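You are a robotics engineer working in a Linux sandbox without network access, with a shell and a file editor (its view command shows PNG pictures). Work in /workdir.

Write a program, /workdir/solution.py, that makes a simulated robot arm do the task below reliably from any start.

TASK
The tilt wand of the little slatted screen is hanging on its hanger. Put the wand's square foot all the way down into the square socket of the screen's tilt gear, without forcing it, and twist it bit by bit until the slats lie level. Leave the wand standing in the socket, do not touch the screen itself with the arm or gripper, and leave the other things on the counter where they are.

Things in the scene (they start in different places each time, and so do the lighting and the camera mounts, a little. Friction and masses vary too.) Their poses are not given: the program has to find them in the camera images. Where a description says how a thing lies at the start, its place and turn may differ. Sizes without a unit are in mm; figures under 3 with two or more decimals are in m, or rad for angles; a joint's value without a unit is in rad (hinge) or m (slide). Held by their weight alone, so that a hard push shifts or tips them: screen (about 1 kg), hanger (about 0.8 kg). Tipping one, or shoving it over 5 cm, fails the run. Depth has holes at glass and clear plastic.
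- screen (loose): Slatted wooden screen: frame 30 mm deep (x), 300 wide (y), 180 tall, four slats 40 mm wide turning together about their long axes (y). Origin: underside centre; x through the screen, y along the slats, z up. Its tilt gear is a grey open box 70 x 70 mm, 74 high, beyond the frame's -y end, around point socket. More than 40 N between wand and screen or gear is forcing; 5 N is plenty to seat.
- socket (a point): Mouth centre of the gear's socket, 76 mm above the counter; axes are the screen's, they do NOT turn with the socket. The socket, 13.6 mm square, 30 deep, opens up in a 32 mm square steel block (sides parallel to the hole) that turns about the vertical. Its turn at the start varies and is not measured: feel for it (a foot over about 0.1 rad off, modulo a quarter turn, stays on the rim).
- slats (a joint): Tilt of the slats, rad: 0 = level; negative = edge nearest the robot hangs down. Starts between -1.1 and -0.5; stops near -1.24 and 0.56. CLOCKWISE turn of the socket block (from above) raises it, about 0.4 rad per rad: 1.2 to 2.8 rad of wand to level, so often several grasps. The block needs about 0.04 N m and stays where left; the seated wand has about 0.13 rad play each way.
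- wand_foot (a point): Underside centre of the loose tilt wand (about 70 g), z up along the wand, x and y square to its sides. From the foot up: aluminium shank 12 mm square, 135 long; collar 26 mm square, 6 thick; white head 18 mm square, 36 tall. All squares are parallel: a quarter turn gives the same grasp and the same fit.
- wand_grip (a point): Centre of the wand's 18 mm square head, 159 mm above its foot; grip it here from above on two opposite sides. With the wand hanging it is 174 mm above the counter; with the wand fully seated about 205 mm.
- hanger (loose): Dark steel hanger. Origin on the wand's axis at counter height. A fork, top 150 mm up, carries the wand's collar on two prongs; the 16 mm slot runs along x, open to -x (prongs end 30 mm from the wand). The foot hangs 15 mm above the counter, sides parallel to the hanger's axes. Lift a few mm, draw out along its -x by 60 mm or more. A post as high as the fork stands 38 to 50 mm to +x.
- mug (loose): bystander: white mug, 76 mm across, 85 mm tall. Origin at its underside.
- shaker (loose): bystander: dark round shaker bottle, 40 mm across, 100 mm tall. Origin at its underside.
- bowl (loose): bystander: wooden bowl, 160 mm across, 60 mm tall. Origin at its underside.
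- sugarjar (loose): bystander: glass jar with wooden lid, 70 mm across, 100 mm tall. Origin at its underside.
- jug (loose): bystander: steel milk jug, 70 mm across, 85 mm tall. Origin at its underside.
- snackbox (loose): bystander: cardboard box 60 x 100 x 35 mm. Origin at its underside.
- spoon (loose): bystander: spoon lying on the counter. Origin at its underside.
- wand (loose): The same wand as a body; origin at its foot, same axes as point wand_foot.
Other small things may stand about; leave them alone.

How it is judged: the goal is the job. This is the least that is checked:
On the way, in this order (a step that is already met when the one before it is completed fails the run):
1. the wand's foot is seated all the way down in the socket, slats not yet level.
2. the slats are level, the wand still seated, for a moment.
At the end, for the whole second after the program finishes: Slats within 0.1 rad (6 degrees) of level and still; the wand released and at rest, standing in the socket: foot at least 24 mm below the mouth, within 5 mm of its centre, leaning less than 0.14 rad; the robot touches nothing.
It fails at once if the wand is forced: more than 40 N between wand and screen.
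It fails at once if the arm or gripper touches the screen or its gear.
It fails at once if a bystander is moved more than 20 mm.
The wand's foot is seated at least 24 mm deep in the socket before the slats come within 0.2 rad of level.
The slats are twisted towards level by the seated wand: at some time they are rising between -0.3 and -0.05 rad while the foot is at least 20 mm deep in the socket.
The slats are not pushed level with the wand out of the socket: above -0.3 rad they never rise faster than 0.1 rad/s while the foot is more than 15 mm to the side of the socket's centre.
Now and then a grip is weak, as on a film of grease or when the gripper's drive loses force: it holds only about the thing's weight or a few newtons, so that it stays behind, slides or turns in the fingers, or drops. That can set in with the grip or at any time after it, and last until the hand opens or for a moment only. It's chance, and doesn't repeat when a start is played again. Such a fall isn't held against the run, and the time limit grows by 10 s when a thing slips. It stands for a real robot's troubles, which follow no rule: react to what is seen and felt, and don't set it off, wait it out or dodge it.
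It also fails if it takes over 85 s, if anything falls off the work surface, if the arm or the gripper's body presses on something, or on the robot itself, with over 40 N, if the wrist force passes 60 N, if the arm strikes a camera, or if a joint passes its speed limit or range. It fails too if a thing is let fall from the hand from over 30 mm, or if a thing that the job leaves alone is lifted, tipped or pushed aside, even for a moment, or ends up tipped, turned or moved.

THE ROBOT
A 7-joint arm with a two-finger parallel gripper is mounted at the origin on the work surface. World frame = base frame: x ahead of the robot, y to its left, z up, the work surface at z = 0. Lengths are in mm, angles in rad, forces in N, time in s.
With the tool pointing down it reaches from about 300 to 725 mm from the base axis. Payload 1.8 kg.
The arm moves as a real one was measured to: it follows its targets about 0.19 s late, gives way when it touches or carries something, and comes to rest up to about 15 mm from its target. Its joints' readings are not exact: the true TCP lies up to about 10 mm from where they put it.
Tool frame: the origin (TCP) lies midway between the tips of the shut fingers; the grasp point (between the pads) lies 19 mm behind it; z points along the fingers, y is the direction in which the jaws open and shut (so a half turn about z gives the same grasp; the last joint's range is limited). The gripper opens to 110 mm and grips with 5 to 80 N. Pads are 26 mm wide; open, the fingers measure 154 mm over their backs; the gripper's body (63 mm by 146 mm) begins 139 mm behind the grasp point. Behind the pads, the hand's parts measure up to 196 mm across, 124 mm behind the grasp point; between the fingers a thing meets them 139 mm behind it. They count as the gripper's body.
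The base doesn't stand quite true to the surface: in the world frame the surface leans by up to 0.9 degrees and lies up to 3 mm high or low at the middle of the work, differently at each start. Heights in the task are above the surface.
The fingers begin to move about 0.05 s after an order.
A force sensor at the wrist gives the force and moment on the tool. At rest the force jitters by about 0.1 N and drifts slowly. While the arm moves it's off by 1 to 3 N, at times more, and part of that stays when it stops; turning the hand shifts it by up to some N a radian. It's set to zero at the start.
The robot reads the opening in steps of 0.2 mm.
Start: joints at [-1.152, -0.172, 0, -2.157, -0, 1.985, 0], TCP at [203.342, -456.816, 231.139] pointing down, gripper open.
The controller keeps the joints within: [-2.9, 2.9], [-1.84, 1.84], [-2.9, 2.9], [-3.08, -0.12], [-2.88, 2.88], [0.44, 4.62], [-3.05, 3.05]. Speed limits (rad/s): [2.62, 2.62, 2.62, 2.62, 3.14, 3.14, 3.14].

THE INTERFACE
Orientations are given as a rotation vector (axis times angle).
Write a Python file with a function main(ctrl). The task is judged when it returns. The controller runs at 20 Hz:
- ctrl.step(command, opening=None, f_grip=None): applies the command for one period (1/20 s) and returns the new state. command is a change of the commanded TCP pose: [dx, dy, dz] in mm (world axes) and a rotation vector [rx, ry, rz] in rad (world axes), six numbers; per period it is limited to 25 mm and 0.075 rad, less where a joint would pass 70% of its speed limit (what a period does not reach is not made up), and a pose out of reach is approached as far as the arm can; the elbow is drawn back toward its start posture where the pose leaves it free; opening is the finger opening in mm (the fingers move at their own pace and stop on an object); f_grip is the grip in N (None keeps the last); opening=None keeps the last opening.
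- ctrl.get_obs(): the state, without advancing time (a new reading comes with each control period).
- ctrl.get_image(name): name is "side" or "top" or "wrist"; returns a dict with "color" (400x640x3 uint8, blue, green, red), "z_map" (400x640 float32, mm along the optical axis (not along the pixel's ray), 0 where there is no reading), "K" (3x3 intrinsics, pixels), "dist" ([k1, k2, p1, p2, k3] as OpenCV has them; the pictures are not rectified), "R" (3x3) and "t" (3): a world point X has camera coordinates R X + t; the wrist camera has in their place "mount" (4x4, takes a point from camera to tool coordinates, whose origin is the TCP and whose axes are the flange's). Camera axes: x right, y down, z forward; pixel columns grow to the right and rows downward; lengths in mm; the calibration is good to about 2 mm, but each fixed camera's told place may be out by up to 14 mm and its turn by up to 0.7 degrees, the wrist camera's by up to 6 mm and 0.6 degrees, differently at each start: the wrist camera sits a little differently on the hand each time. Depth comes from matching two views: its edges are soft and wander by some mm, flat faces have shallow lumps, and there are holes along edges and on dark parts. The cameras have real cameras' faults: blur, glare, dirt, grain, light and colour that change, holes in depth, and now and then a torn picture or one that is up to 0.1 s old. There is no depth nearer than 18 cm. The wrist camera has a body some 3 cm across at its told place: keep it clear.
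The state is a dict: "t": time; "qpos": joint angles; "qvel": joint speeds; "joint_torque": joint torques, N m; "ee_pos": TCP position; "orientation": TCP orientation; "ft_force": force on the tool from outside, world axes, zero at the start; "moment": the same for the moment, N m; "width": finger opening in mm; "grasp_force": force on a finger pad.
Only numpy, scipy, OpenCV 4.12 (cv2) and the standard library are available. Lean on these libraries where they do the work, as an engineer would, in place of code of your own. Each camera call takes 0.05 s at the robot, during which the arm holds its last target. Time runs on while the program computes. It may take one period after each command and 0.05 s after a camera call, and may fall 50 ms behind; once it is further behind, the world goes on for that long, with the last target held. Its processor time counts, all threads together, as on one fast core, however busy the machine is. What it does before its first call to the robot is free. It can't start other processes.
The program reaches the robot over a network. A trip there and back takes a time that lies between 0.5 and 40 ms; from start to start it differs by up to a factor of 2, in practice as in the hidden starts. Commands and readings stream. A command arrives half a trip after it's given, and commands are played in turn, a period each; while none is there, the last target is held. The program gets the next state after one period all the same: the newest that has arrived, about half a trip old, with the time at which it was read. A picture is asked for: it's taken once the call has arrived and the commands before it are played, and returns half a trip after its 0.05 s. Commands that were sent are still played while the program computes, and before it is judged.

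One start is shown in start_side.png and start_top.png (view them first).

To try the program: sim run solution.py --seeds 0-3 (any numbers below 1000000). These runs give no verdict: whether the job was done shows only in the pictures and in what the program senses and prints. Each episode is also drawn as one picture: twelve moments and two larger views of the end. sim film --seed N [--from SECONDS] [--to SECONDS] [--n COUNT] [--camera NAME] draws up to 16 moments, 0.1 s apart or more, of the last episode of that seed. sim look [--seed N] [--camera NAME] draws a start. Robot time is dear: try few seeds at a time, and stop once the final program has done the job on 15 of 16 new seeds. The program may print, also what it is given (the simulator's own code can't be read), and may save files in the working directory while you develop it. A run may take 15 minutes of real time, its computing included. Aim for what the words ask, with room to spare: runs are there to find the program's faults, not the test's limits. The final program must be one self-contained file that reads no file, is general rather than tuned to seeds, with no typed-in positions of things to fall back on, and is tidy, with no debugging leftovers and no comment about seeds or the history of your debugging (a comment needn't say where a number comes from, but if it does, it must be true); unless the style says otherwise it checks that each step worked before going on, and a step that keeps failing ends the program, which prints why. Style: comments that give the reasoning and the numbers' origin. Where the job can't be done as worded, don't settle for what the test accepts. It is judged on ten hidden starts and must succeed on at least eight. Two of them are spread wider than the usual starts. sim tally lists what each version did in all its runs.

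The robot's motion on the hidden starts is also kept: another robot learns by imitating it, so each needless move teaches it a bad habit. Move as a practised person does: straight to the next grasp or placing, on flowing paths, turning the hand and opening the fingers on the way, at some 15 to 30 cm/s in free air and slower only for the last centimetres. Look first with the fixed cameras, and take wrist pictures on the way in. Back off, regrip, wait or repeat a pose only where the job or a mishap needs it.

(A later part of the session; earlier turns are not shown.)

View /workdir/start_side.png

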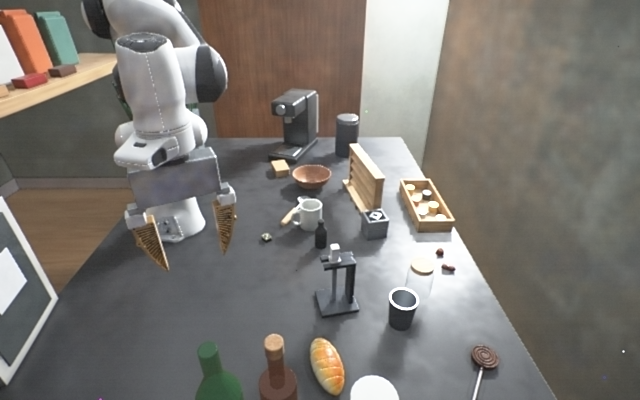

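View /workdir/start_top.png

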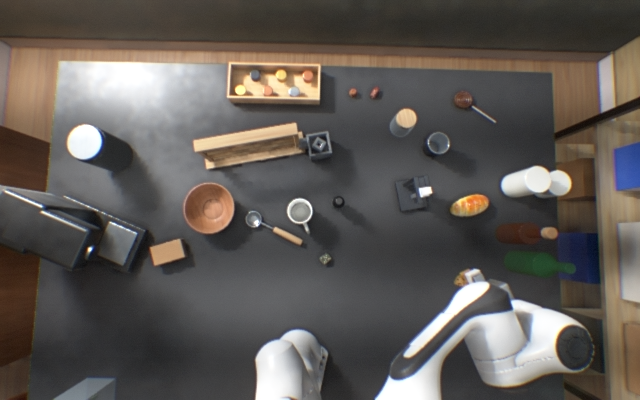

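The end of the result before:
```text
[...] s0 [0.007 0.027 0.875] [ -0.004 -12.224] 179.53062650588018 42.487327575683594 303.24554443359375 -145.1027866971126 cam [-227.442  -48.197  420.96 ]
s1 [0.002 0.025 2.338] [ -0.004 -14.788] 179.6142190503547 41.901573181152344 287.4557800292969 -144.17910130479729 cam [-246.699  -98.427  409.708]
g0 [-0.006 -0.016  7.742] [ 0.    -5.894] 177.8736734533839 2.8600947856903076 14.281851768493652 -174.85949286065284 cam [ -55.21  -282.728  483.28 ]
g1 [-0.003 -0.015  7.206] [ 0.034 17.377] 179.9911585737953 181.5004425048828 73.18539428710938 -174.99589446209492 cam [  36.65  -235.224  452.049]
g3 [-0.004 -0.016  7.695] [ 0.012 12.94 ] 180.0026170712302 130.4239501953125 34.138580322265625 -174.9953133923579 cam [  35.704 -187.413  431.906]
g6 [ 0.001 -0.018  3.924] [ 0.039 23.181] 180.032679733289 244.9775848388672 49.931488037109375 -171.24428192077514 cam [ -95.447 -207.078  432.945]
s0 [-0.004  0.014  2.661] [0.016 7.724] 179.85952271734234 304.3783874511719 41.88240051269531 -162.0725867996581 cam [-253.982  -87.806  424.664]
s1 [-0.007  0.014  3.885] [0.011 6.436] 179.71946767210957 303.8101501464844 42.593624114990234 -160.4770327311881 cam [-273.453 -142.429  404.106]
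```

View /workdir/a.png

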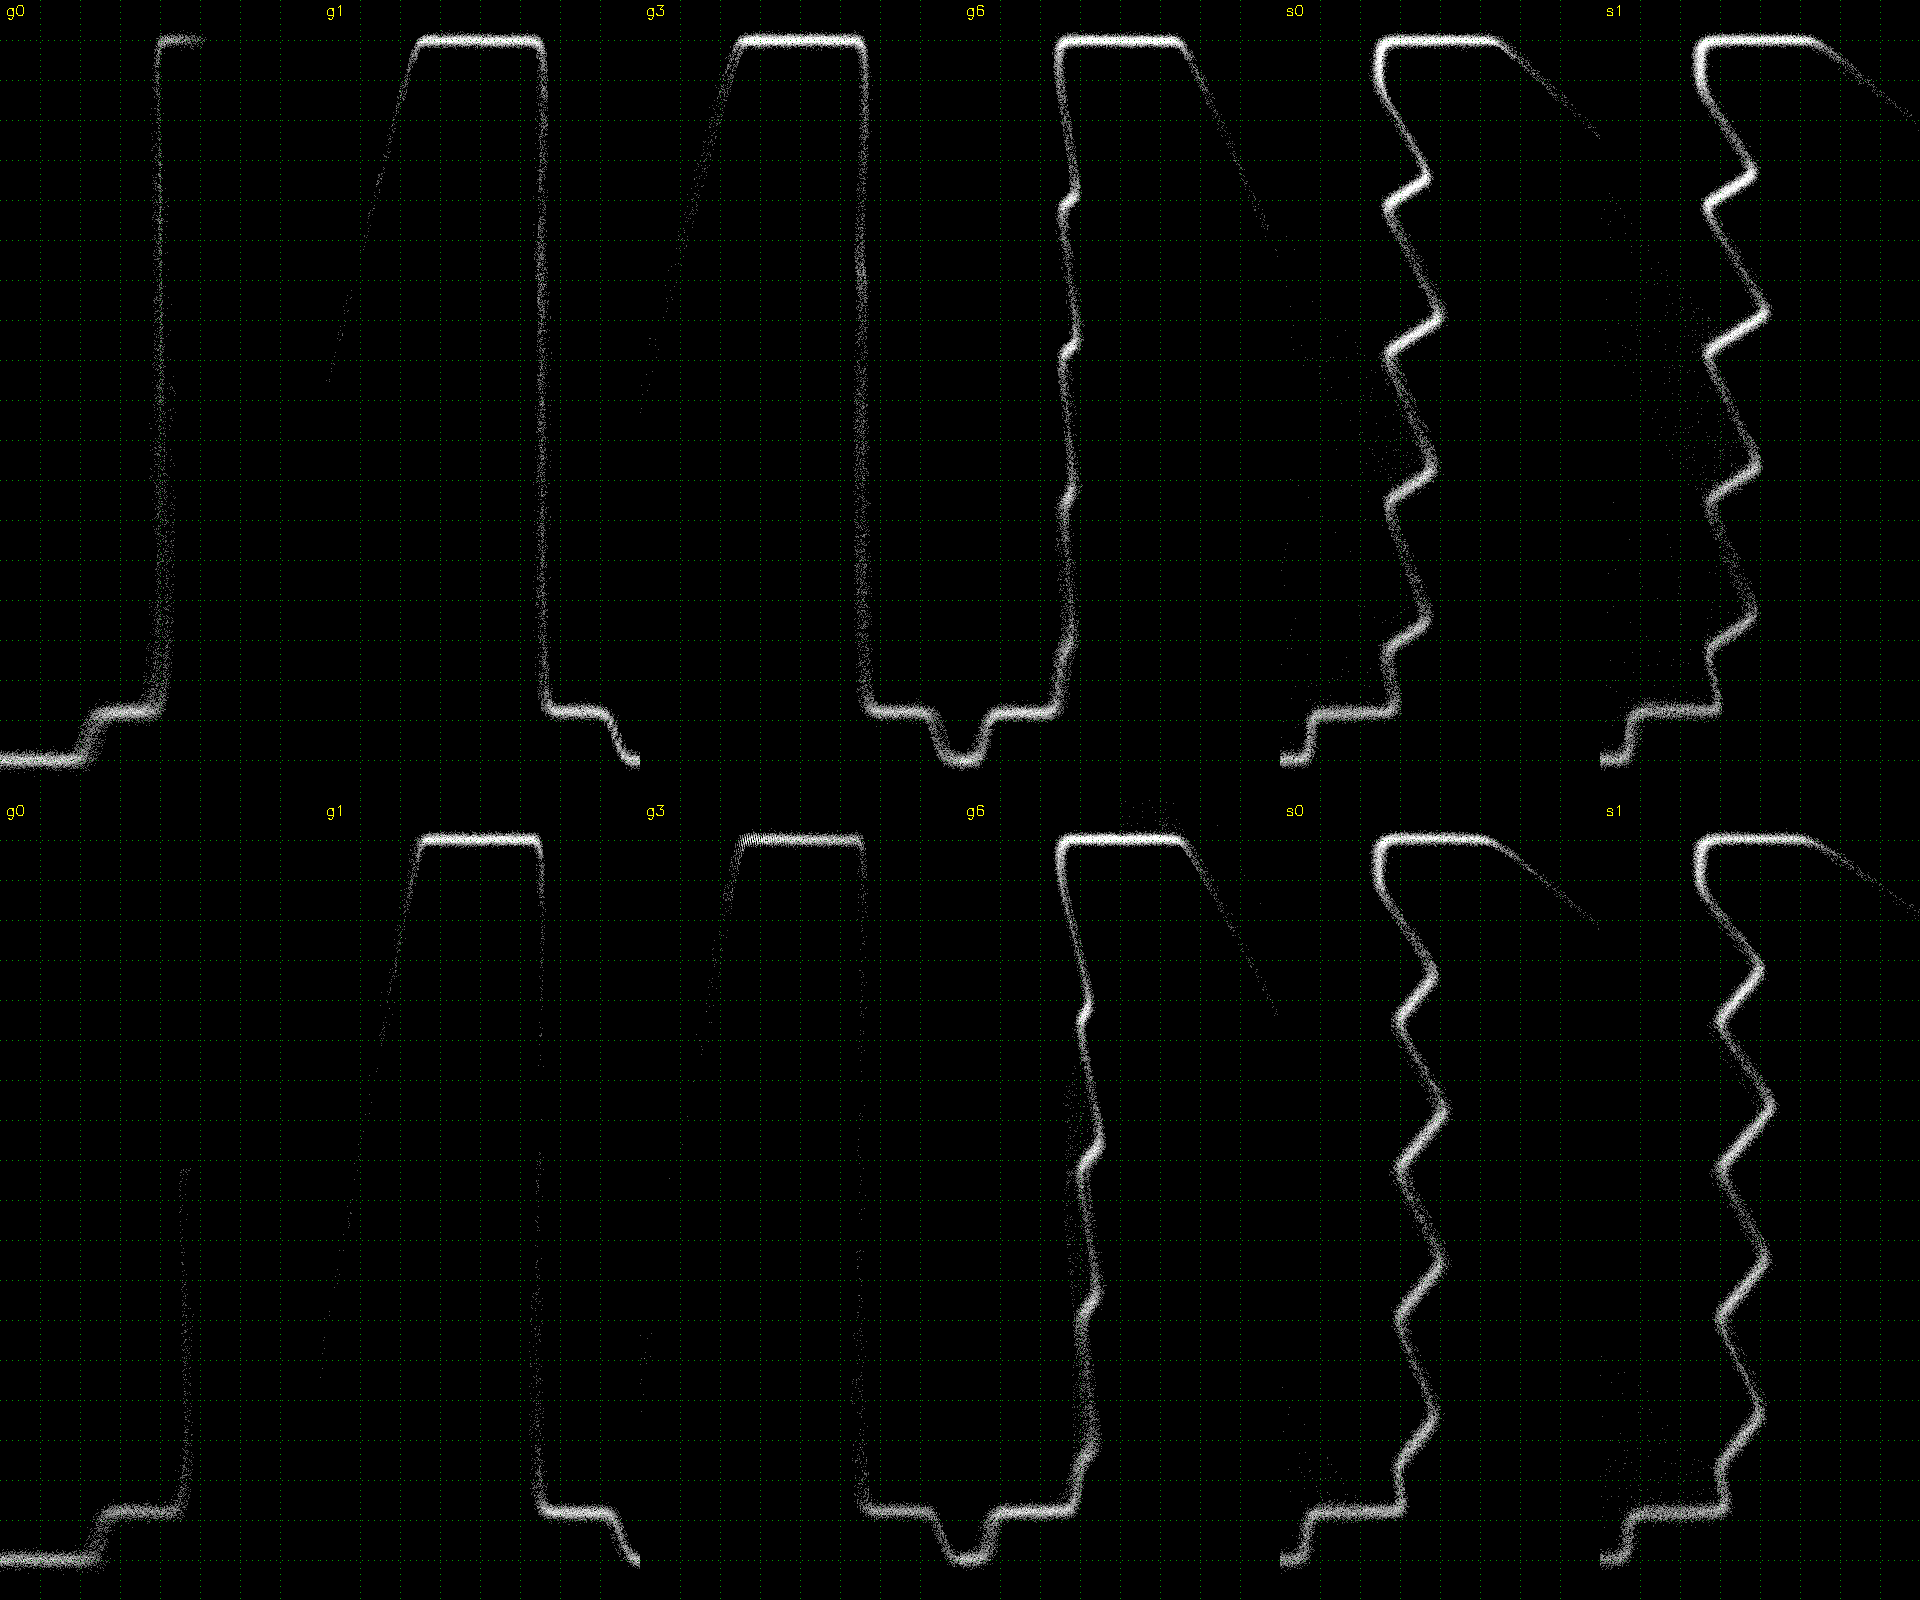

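```bash
cd /workdir; cat > kin.py <<'E'
import numpy as np,cv2
from scipy.spatial.transform import Rotation as Rot
DH=[(0,333,0),(0,0,-np.pi/2),(0,316,np.pi/2),(82.5,0,np.pi/2),(-82.5,384,-np.pi/2),(0,0,np.pi/2),(88,0,np.pi/2)]
def fk(q,L=107+0):
    T=np.eye(4);Z=[];O=[]
    for (a,d,al),t in zip(DH,q):
        ca,sa,c,s=np.cos(al),np.sin(al),np.cos(t),np.sin(t)
        T=T@np.array([[c,-s,0,a],[s*ca,c*ca,-sa,-sa*d],[s*sa,c*sa,ca,ca*d],[0,0,0,1]])
        Z.append(T[:3,2]);O.append(T[:3,3])
    p=T[:3,3]+L*T[:3,2];Z=np.array(Z);O=np.array(O)
    return p,T[:3,:3],np.vstack([np.cross(Z,p-O).T,Z.T])
def plot(series,fn,W=1600,H=220):
    ims=[]
    cols=[(0,0,255),(0,150,0),(255,0,0),(0,160,200),(200,0,200),(200,200,0),(0,0,0)]
    for name,t,Y in series:
        Y=np.array(Y,float).reshape(len(t),-1);im=np.full((H,W,3),255,np.uint8)
        lo,hi=np.nanmin(Y),np.nanmax(Y);hi+=1e-9;t=np.array(t)
        fx=lambda t_:(t_-t[0])/(t[-1]-t[0])*(W-60)+55
        fy=lambda y:H-10-(y-lo)/(hi-lo)*(H-25)
        for s in np.arange(np.ceil(t[0]),t[-1]): cv2.line(im,(int(fx(s)),0),(int(fx(s)),H),(225,)*3);cv2.putText(im,'%d'%s,(int(fx(s)),H-1),0,.35,(0,0,0))
        st=10**np.floor(np.log10((hi-lo)/2)); st*=1 if (hi-lo)/st<10 else 2
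        for y in np.arange(np.ceil(lo/st)*st,hi,st): cv2.line(im,(50,int(fy(y))),(W,int(fy(y))),(225,)*3);cv2.putText(im,'%.3g'%round(y,6),(2,int(fy(y))+4),0,.35,(0,0,0))
        for j in range(Y.shape[1]): cv2.polylines(im,[np.c_[fx(t),fy(np.nan_to_num(Y[:,j]))].astype(np.int32)],False,cols[j%7],1,cv2.LINE_AA)
        cv2.putText(im,name,(60,12),0,.5,(0,0,0));ims.append(im)
    cv2.imwrite(fn,np.vstack(ims))
E
cat > v4.py <<'E'
from kin import *
import pickle
np.set_printoptions(suppress=True,precision=4,linewidth=150)
d=pickle.load(open('data/c2_530.pkl','rb'));L=d['log'][:400]
for l in L[::100]:
    p,R,J=fk(l['qpos'],0);Rt=Rot.from_rotvec(l['orientation']).as_matrix()
    print(R.T@(l['ee_pos']-p),Rot.from_matrix(R.T@Rt).as_rotvec())
Lz=(R.T@(l['ee_pos']-p))[2]
t=[l['t'] for l in L];E=[];X=[]
for l in L:
    p,R,J=fk(l['qpos'],Lz);e=np.r_[l['cp']-l['ee_pos'],(Rot.from_rotvec(l['cr'])*Rot.from_rotvec(l['orientation']).inv()).as_rotvec()]
    X.append(e);E.append(np.linalg.pinv(J)@e)
E=np.array(E);V=np.array([l['qvel'] for l in L]);X=np.array(X)
s=[('q%d e, e-.19v, v*.05'%(j+1),t,np.clip(np.c_[E[:,j],E[:,j]-.19*V[:,j],V[:,j]*.05],-.04,.04)) for j in range(7)]
s+=[('F',t,[l['ft_force'] for l in L]),('M',t,[l['moment'] for l in L])]
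plot(s,'a.png',H=200)
print(np.array([l['qpos'] for l in L])[::40]); print(np.diff(t)[:60])
E
python3 v4.py
```

View /workdir/a.png

```text
[  0.   -0.  348.3] [ 0. -0. -0.]
[  0.   -0.  348.3] [ 0.  0. -0.]
[  0.   -0.  348.3] [-0.  0. -0.]
[ -0.   -0.  348.3] [-0. -0. -0.]
[[-1.152  -0.1719  0.0001 -2.1562 -0.      1.9852  0.    ]
 [-0.8214  0.0815  0.1778 -1.7746  0.      1.8674 -0.6005]
 [-0.7002  0.0691  0.0694 -1.7732 -0.0106  1.8515 -0.5883]
 [-0.4008 -0.063   0.2221 -1.9339 -0.0013  1.8541 -0.4937]
 [-0.1952  0.2083  0.1569 -1.6831 -0.0188  1.8922 -0.151 ]
 [-0.1884  0.2083  0.1489 -1.6831 -0.0188  1.8922 -1.588 ]
 [-0.079   0.2301  0.0279 -1.6972 -0.0188  1.9147 -0.7638]
 [ 0.0039  0.2301 -0.0632 -1.6973 -0.0065  1.9148  0.5469]
 [ 0.0305  0.2301 -0.0916 -1.699  -0.0001  1.9148  1.4979]
 [ 0.0305  0.2301 -0.0914 -1.6999 -0.0001  1.9148  2.4556]]
[0.05   0.05   0.05   0.05   0.05   0.05   0.05   0.05   0.05   0.05   0.05   0.05   0.05   0.05   0.05   0.05   0.05   0.05   0.05   0.05   0.05
 0.05   0.05   0.05   0.05   0.05   0.05   0.05   0.05   0.05   0.05   0.05   0.05   0.05   0.05   0.05   0.05   0.05   0.05   0.05   0.05   0.05
 0.05   0.1333 0.05   0.05   0.05   0.05   0.05   0.05   0.05   0.05   0.05   0.05   0.05   0.05   0.05   0.05   0.05   0.05  ]
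```

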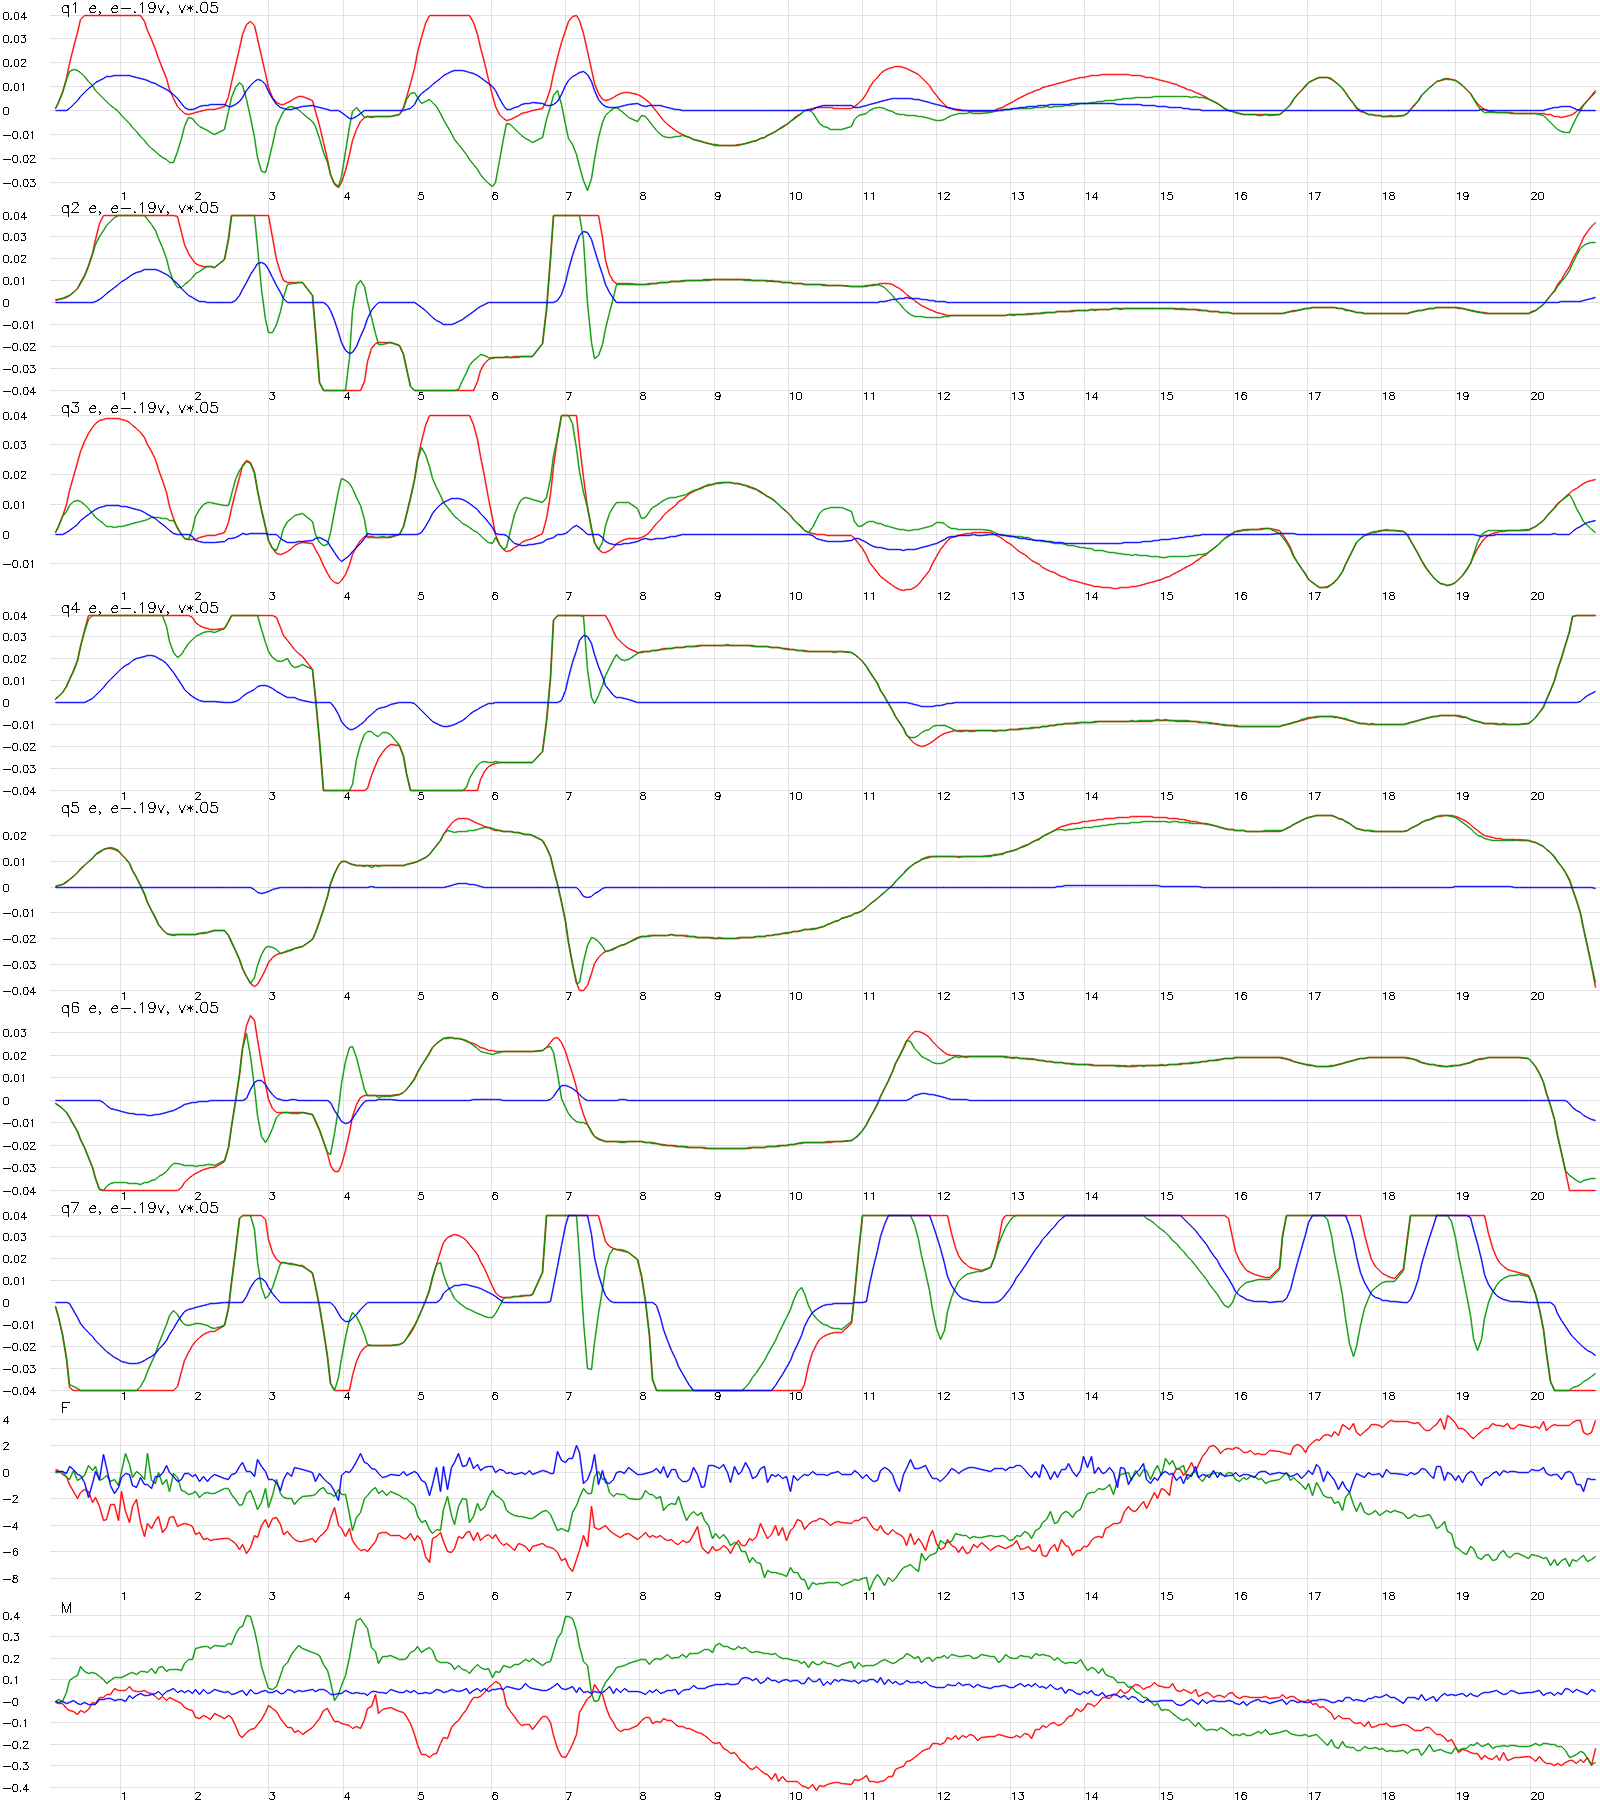

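```bash
cd /workdir; cat > v5.py <<'E'
from kin import *
import pickle
np.set_printoptions(suppress=True,precision=4,linewidth=150)
d=pickle.load(open('data/c2_530.pkl','rb'));L=d['log'][:400]
t=[l['t'] for l in L]
Q=np.array([l['qpos'] for l in L]);T=np.array([l['joint_torque'] for l in L]);V=np.array([l['qvel'] for l in L])
ms=[4.97,0.647,3.229,3.588,1.226,1.667,0.736]
cs=[(3.9,2.1,-47.6),(-3.1,-28.7,3.5),(27.5,39.3,-66.5),(-53.2,104.4,27.5),(-12,41.1,-38.4),(60.1,-14.1,-10.5),(10.5,-4.3,61.6)]
def greg(q):
    T=np.eye(4);Ts=[]
    for (a,d,al),t in zip(DH,q):
        ca,sa,c,s=np.cos(al),np.sin(al),np.cos(t),np.sin(t)
        T=T@np.array([[c,-s,0,a],[s*ca,c*ca,-sa,-sa*d],[s*sa,c*sa,ca,ca*d],[0,0,0,1]]);Ts.append(T)
    g=np.zeros(7)
    for i,m,c in list(zip(range(7),ms,cs))+[(6,1.2,(0,0,190))]:
        p=Ts[i]@np.r_[c,1]
        for j in range(i+1): g[j]+=np.cross(Ts[j][:3,2],p[:3]-Ts[j][:3,3])[2]*m*9.81e-3
    return g
G=np.array([greg(q) for q in Q]);R=T-G
s=[('q%d tau-g, v'%(j+1),t,np.c_[R[:,j]-R[0,j],np.clip(V[:,j]*10,-1,1)]) for j in range(7)]
plot(s,'a.png',H=200);print(R[0])
E
python3 v5.py
```

View /workdir/a.png

```text
[-0.0985 -0.4241 -0.1548  0.3167  0.0993 -0.0424  0.0079]
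```

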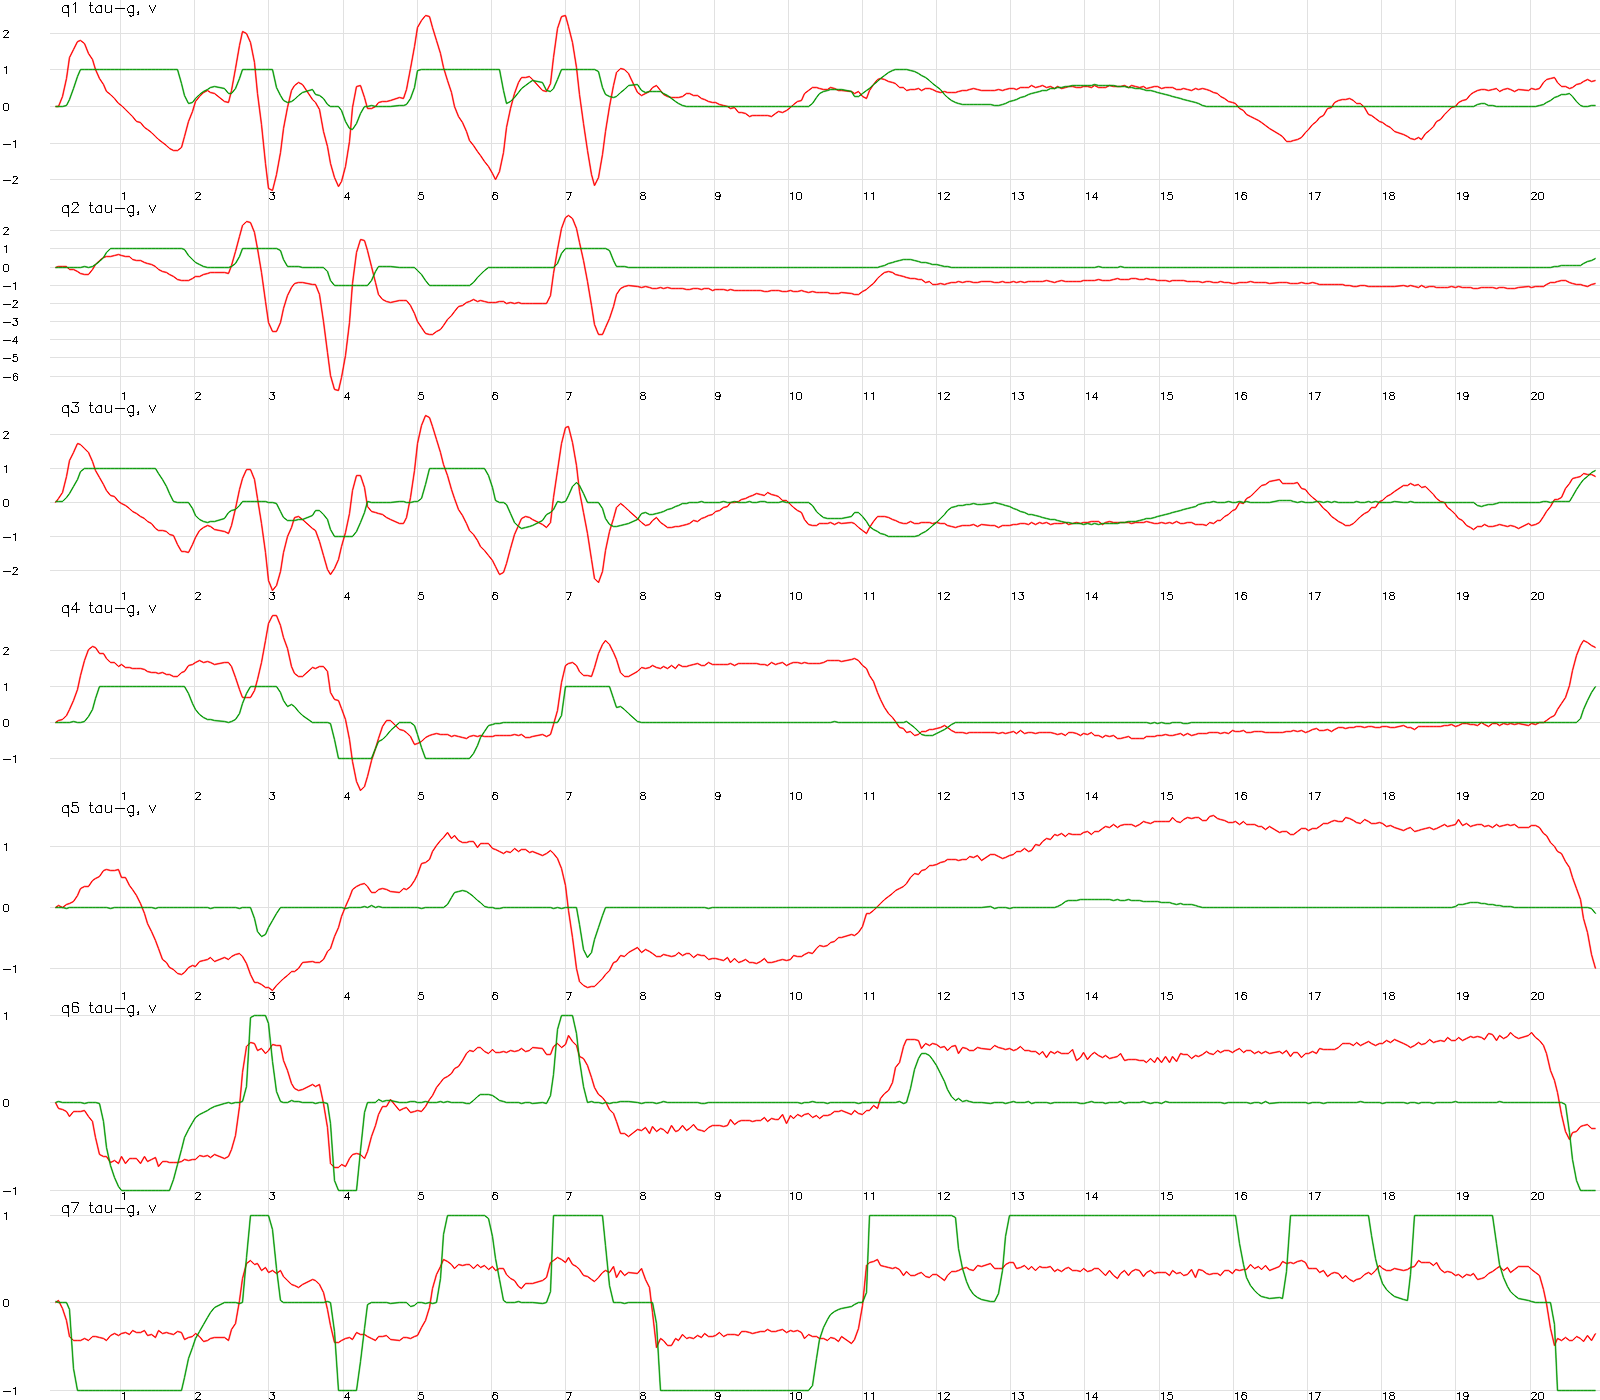

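```bash
cd /workdir; cat > v6.py <<'E'
exec(open('v5.py').read().split('G=np.array')[0])
from scipy.optimize import least_squares
Q0=np.array([-1.152,-0.172,0,-2.157,0,1.985,0])
def simqd(L,k):
    q=L[0]['qpos'].copy();out=[]
    for l in L:
        for it in range(3):
            p,R,J=fk(q,348.3);e=np.r_[l['cp']-p,(Rot.from_rotvec(l['cr'])*Rot.from_matrix(R).inv()).as_rotvec()]
            Ji=np.linalg.pinv(J);q=q+Ji@e+((np.eye(7)-Ji@J)@(Q0-q)*k if it==0 else 0)
        out.append(q)
    return np.array(out)
data=[]
for fn in('data/c2_530.pkl','data/c2_542.pkl'):
    L=pickle.load(open(fn,'rb'))['log'][:400];data.append(L)
def build(L,k,dl,Lj):
    t=np.array([l['t'] for l in L]);qd=simqd(L,k)
    qd=np.array([np.interp(t-dl,t,qd[:,j]) for j in range(7)]).T
    A=[];b=[]
    for l,d in zip(L,qd):
        q=l['qpos'];v=l['qvel'];J=fk(q,Lj)[2];J[:3]/=1000;e=d-q
        A.append(np.c_[np.diag(e),J[:3].T@J[:3]@e,J[3:].T@J[3:]@e,-np.diag(v),-J[:3].T@J[:3]@v,-J[3:].T@J[3:]@v]);b.append(l['joint_torque']-greg(q))
    return np.array(A),np.array(b),qd
from scipy.ndimage import gaussian_filter1d as gf
def fit(k,dl,Lj):
    As=[];bs=[]
    for L in data:
        A,b,qd=build(L,k,dl,Lj);hp=lambda x:gf(x,1,axis=0)-gf(x,25,axis=0);As.append(hp(A).reshape(-1,18));bs.append(hp(b).ravel())
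    A=np.vstack(As);b=np.concatenate(bs);x=np.linalg.lstsq(A,b,rcond=None)[0];return np.std(A@x-b),x,(A@x-b).reshape(-1,7).std(0)
if __name__=='__main__':
  L=data[0];Q=np.array([l['qpos'] for l in L])
  for k in(.02,.035,.05,.07,.1,.15):print(k,np.std(simqd(L,k)[:,2]-Q[:,2]),*fit(k,.05,107)[:2])
  for dl in(0,.025,.05,.075,.1):print(dl,*fit(.05,dl,107))
  for Lj in(0,107,200,348):print(Lj,*fit(.05,.05,Lj)[:2])
E
python3 v6.py
```

```text
0.02 0.15194261504947568 0.28146017260325695 [  8.5242  12.0302   7.6158  23.3032  14.6235  17.2741   6.3495 264.9368   4.1809   2.2559   3.2621  -1.5514   4.7459  -2.3406   0.3599   0.9368
  36.7953   0.7576]
0.035 0.14867265996941373 0.2777638547364974 [  7.5823  12.2821   7.5558  23.2181  14.5204  17.2387   6.2514 266.6573   4.627    2.0671   3.3794  -1.6389   4.6878  -2.2033   0.3637   0.9261
  37.1279   0.8338]
0.05 0.14768754368670603 0.2757562987762557 [  6.8736  12.4195   7.2624  23.1586  14.4896  17.2375   6.1938 267.6295   4.9104   1.9329   3.4346  -1.7128   4.6611  -2.1396   0.3671   0.9195
  37.313    0.8826]
0.07 0.14727228921729882 0.27402426720646383 [  6.1806  12.5022   6.9601  23.1252  14.4817  17.252    6.1451 268.458    5.158    1.8101   3.4625  -1.7721   4.6535  -2.1203   0.3712   0.913
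  37.4549   0.9261]
0.1 0.1471210755944551 0.27216177782195095 [  5.3858  12.522    6.7475  23.1295  14.4761  17.2787   6.0922 269.3728   5.413    1.6801   3.4605  -1.8106   4.67    -2.1582   0.3778   0.9041
  37.5822   0.9723]
0.15 0.14709985914040002 0.2699367105657012 [  4.393   12.4481   6.6872  23.1882  14.4511  17.3135   6.0203 270.5933   5.7107   1.5279   3.4159  -1.8259   4.7207  -2.2757   0.389    0.8905
  37.7203   1.0274]
0 0.29181327898215026 [  5.3972  11.757    8.917   15.6336  14.846   14.1959   3.5547 186.7072   2.5354   1.8901   2.2599  -0.8445   3.0667  -2.1882  -0.3099   0.4837
  31.842    0.6524] [0.3494 0.3791 0.3805 0.3234 0.1911 0.1338 0.1628]
0.025 0.2810395573985022 [  6.0052  12.3186   8.3263  19.0185  14.8719  15.7782   4.8049 222.6893   3.369    1.893    2.8183  -1.2409   3.822   -2.1245   0.0388   0.71
  34.5724   0.7271] [0.3449 0.367  0.3745 0.2959 0.1862 0.1224 0.1478]
0.05 0.2757562987762557 [  6.8736  12.4195   7.2624  23.1586  14.4896  17.2375   6.1938 267.6295   4.9104   1.9329   3.4346  -1.7128   4.6611  -2.1396   0.3671   0.9195
  37.313    0.8826] [0.351  0.3703 0.374  0.2681 0.1809 0.109  0.1249]
0.075 0.2837067314431044 [  7.7986  12.7587   6.0966  27.2333  14.0134  18.5093   7.0449 314.4567   6.682    1.8695   4.0772  -2.2304   5.2339  -2.3697   0.5406   0.9559
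  37.9626   1.0031] [0.3727 0.4062 0.3822 0.2497 0.1757 0.0974 0.1033]
0.1 0.3123283655750063 [  9.1915  11.7527   4.2492  30.9766  13.349   19.5258   6.7664 362.75     8.7678   1.7766   4.502   -2.8827   5.5417  -2.7488   0.6178   0.7941
  37.0069   1.0795] [0.4229 0.4791 0.4092 0.2461 0.1706 0.0895 0.0966]
0 0.32229269434062047 [  9.0311  13.3164   4.8531  28.2697  13.8015  11.623    6.4835 210.3241   3.9937   2.2449   3.8191  -2.3396   5.2264  -2.6052  -2.1092   1.0209
  29.523    0.667 ]
107 0.2757562987762557 [  6.8736  12.4195   7.2624  23.1586  14.4896  17.2375   6.1938 267.6295   4.9104   1.9329   3.4346  -1.7128   4.6611  -2.1396   0.3671   0.9195
  37.313    0.8826]
200 0.27299000653418587 [  7.4714  18.6443  11.8954  17.6265  13.0769  19.5685   6.172  269.0949   5.2295   2.0107   4.266   -1.0663   3.8435  -1.128    2.3161   0.8181
  36.9283   1.0388]
348 0.33792572066638693 [ 12.0519  33.6081  18.1041  13.5645   8.9806  16.3454   6.5032 183.1418   4.6865   2.7824   6.6759  -0.497    3.0186   0.0877   2.8335   0.7444
  23.6934   1.0752]
```

```bash
cd /workdir; cat > v7.py <<'E'
exec(open('v6.py').read().split("if __name__")[0])
L=data[0];Q=np.array([l['qpos'] for l in L]);t=[l['t'] for l in L]
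S=[simqd(L,k) for k in(0,.01,.03,.1)]
plot([('q%d'%(j+1),t,np.c_[(Q[:,j],)+tuple(s[:,j] for s in S)]) for j in(0,2,4)],'a.png',H=350)
E
python3 v7.py
```

View /workdir/a.png

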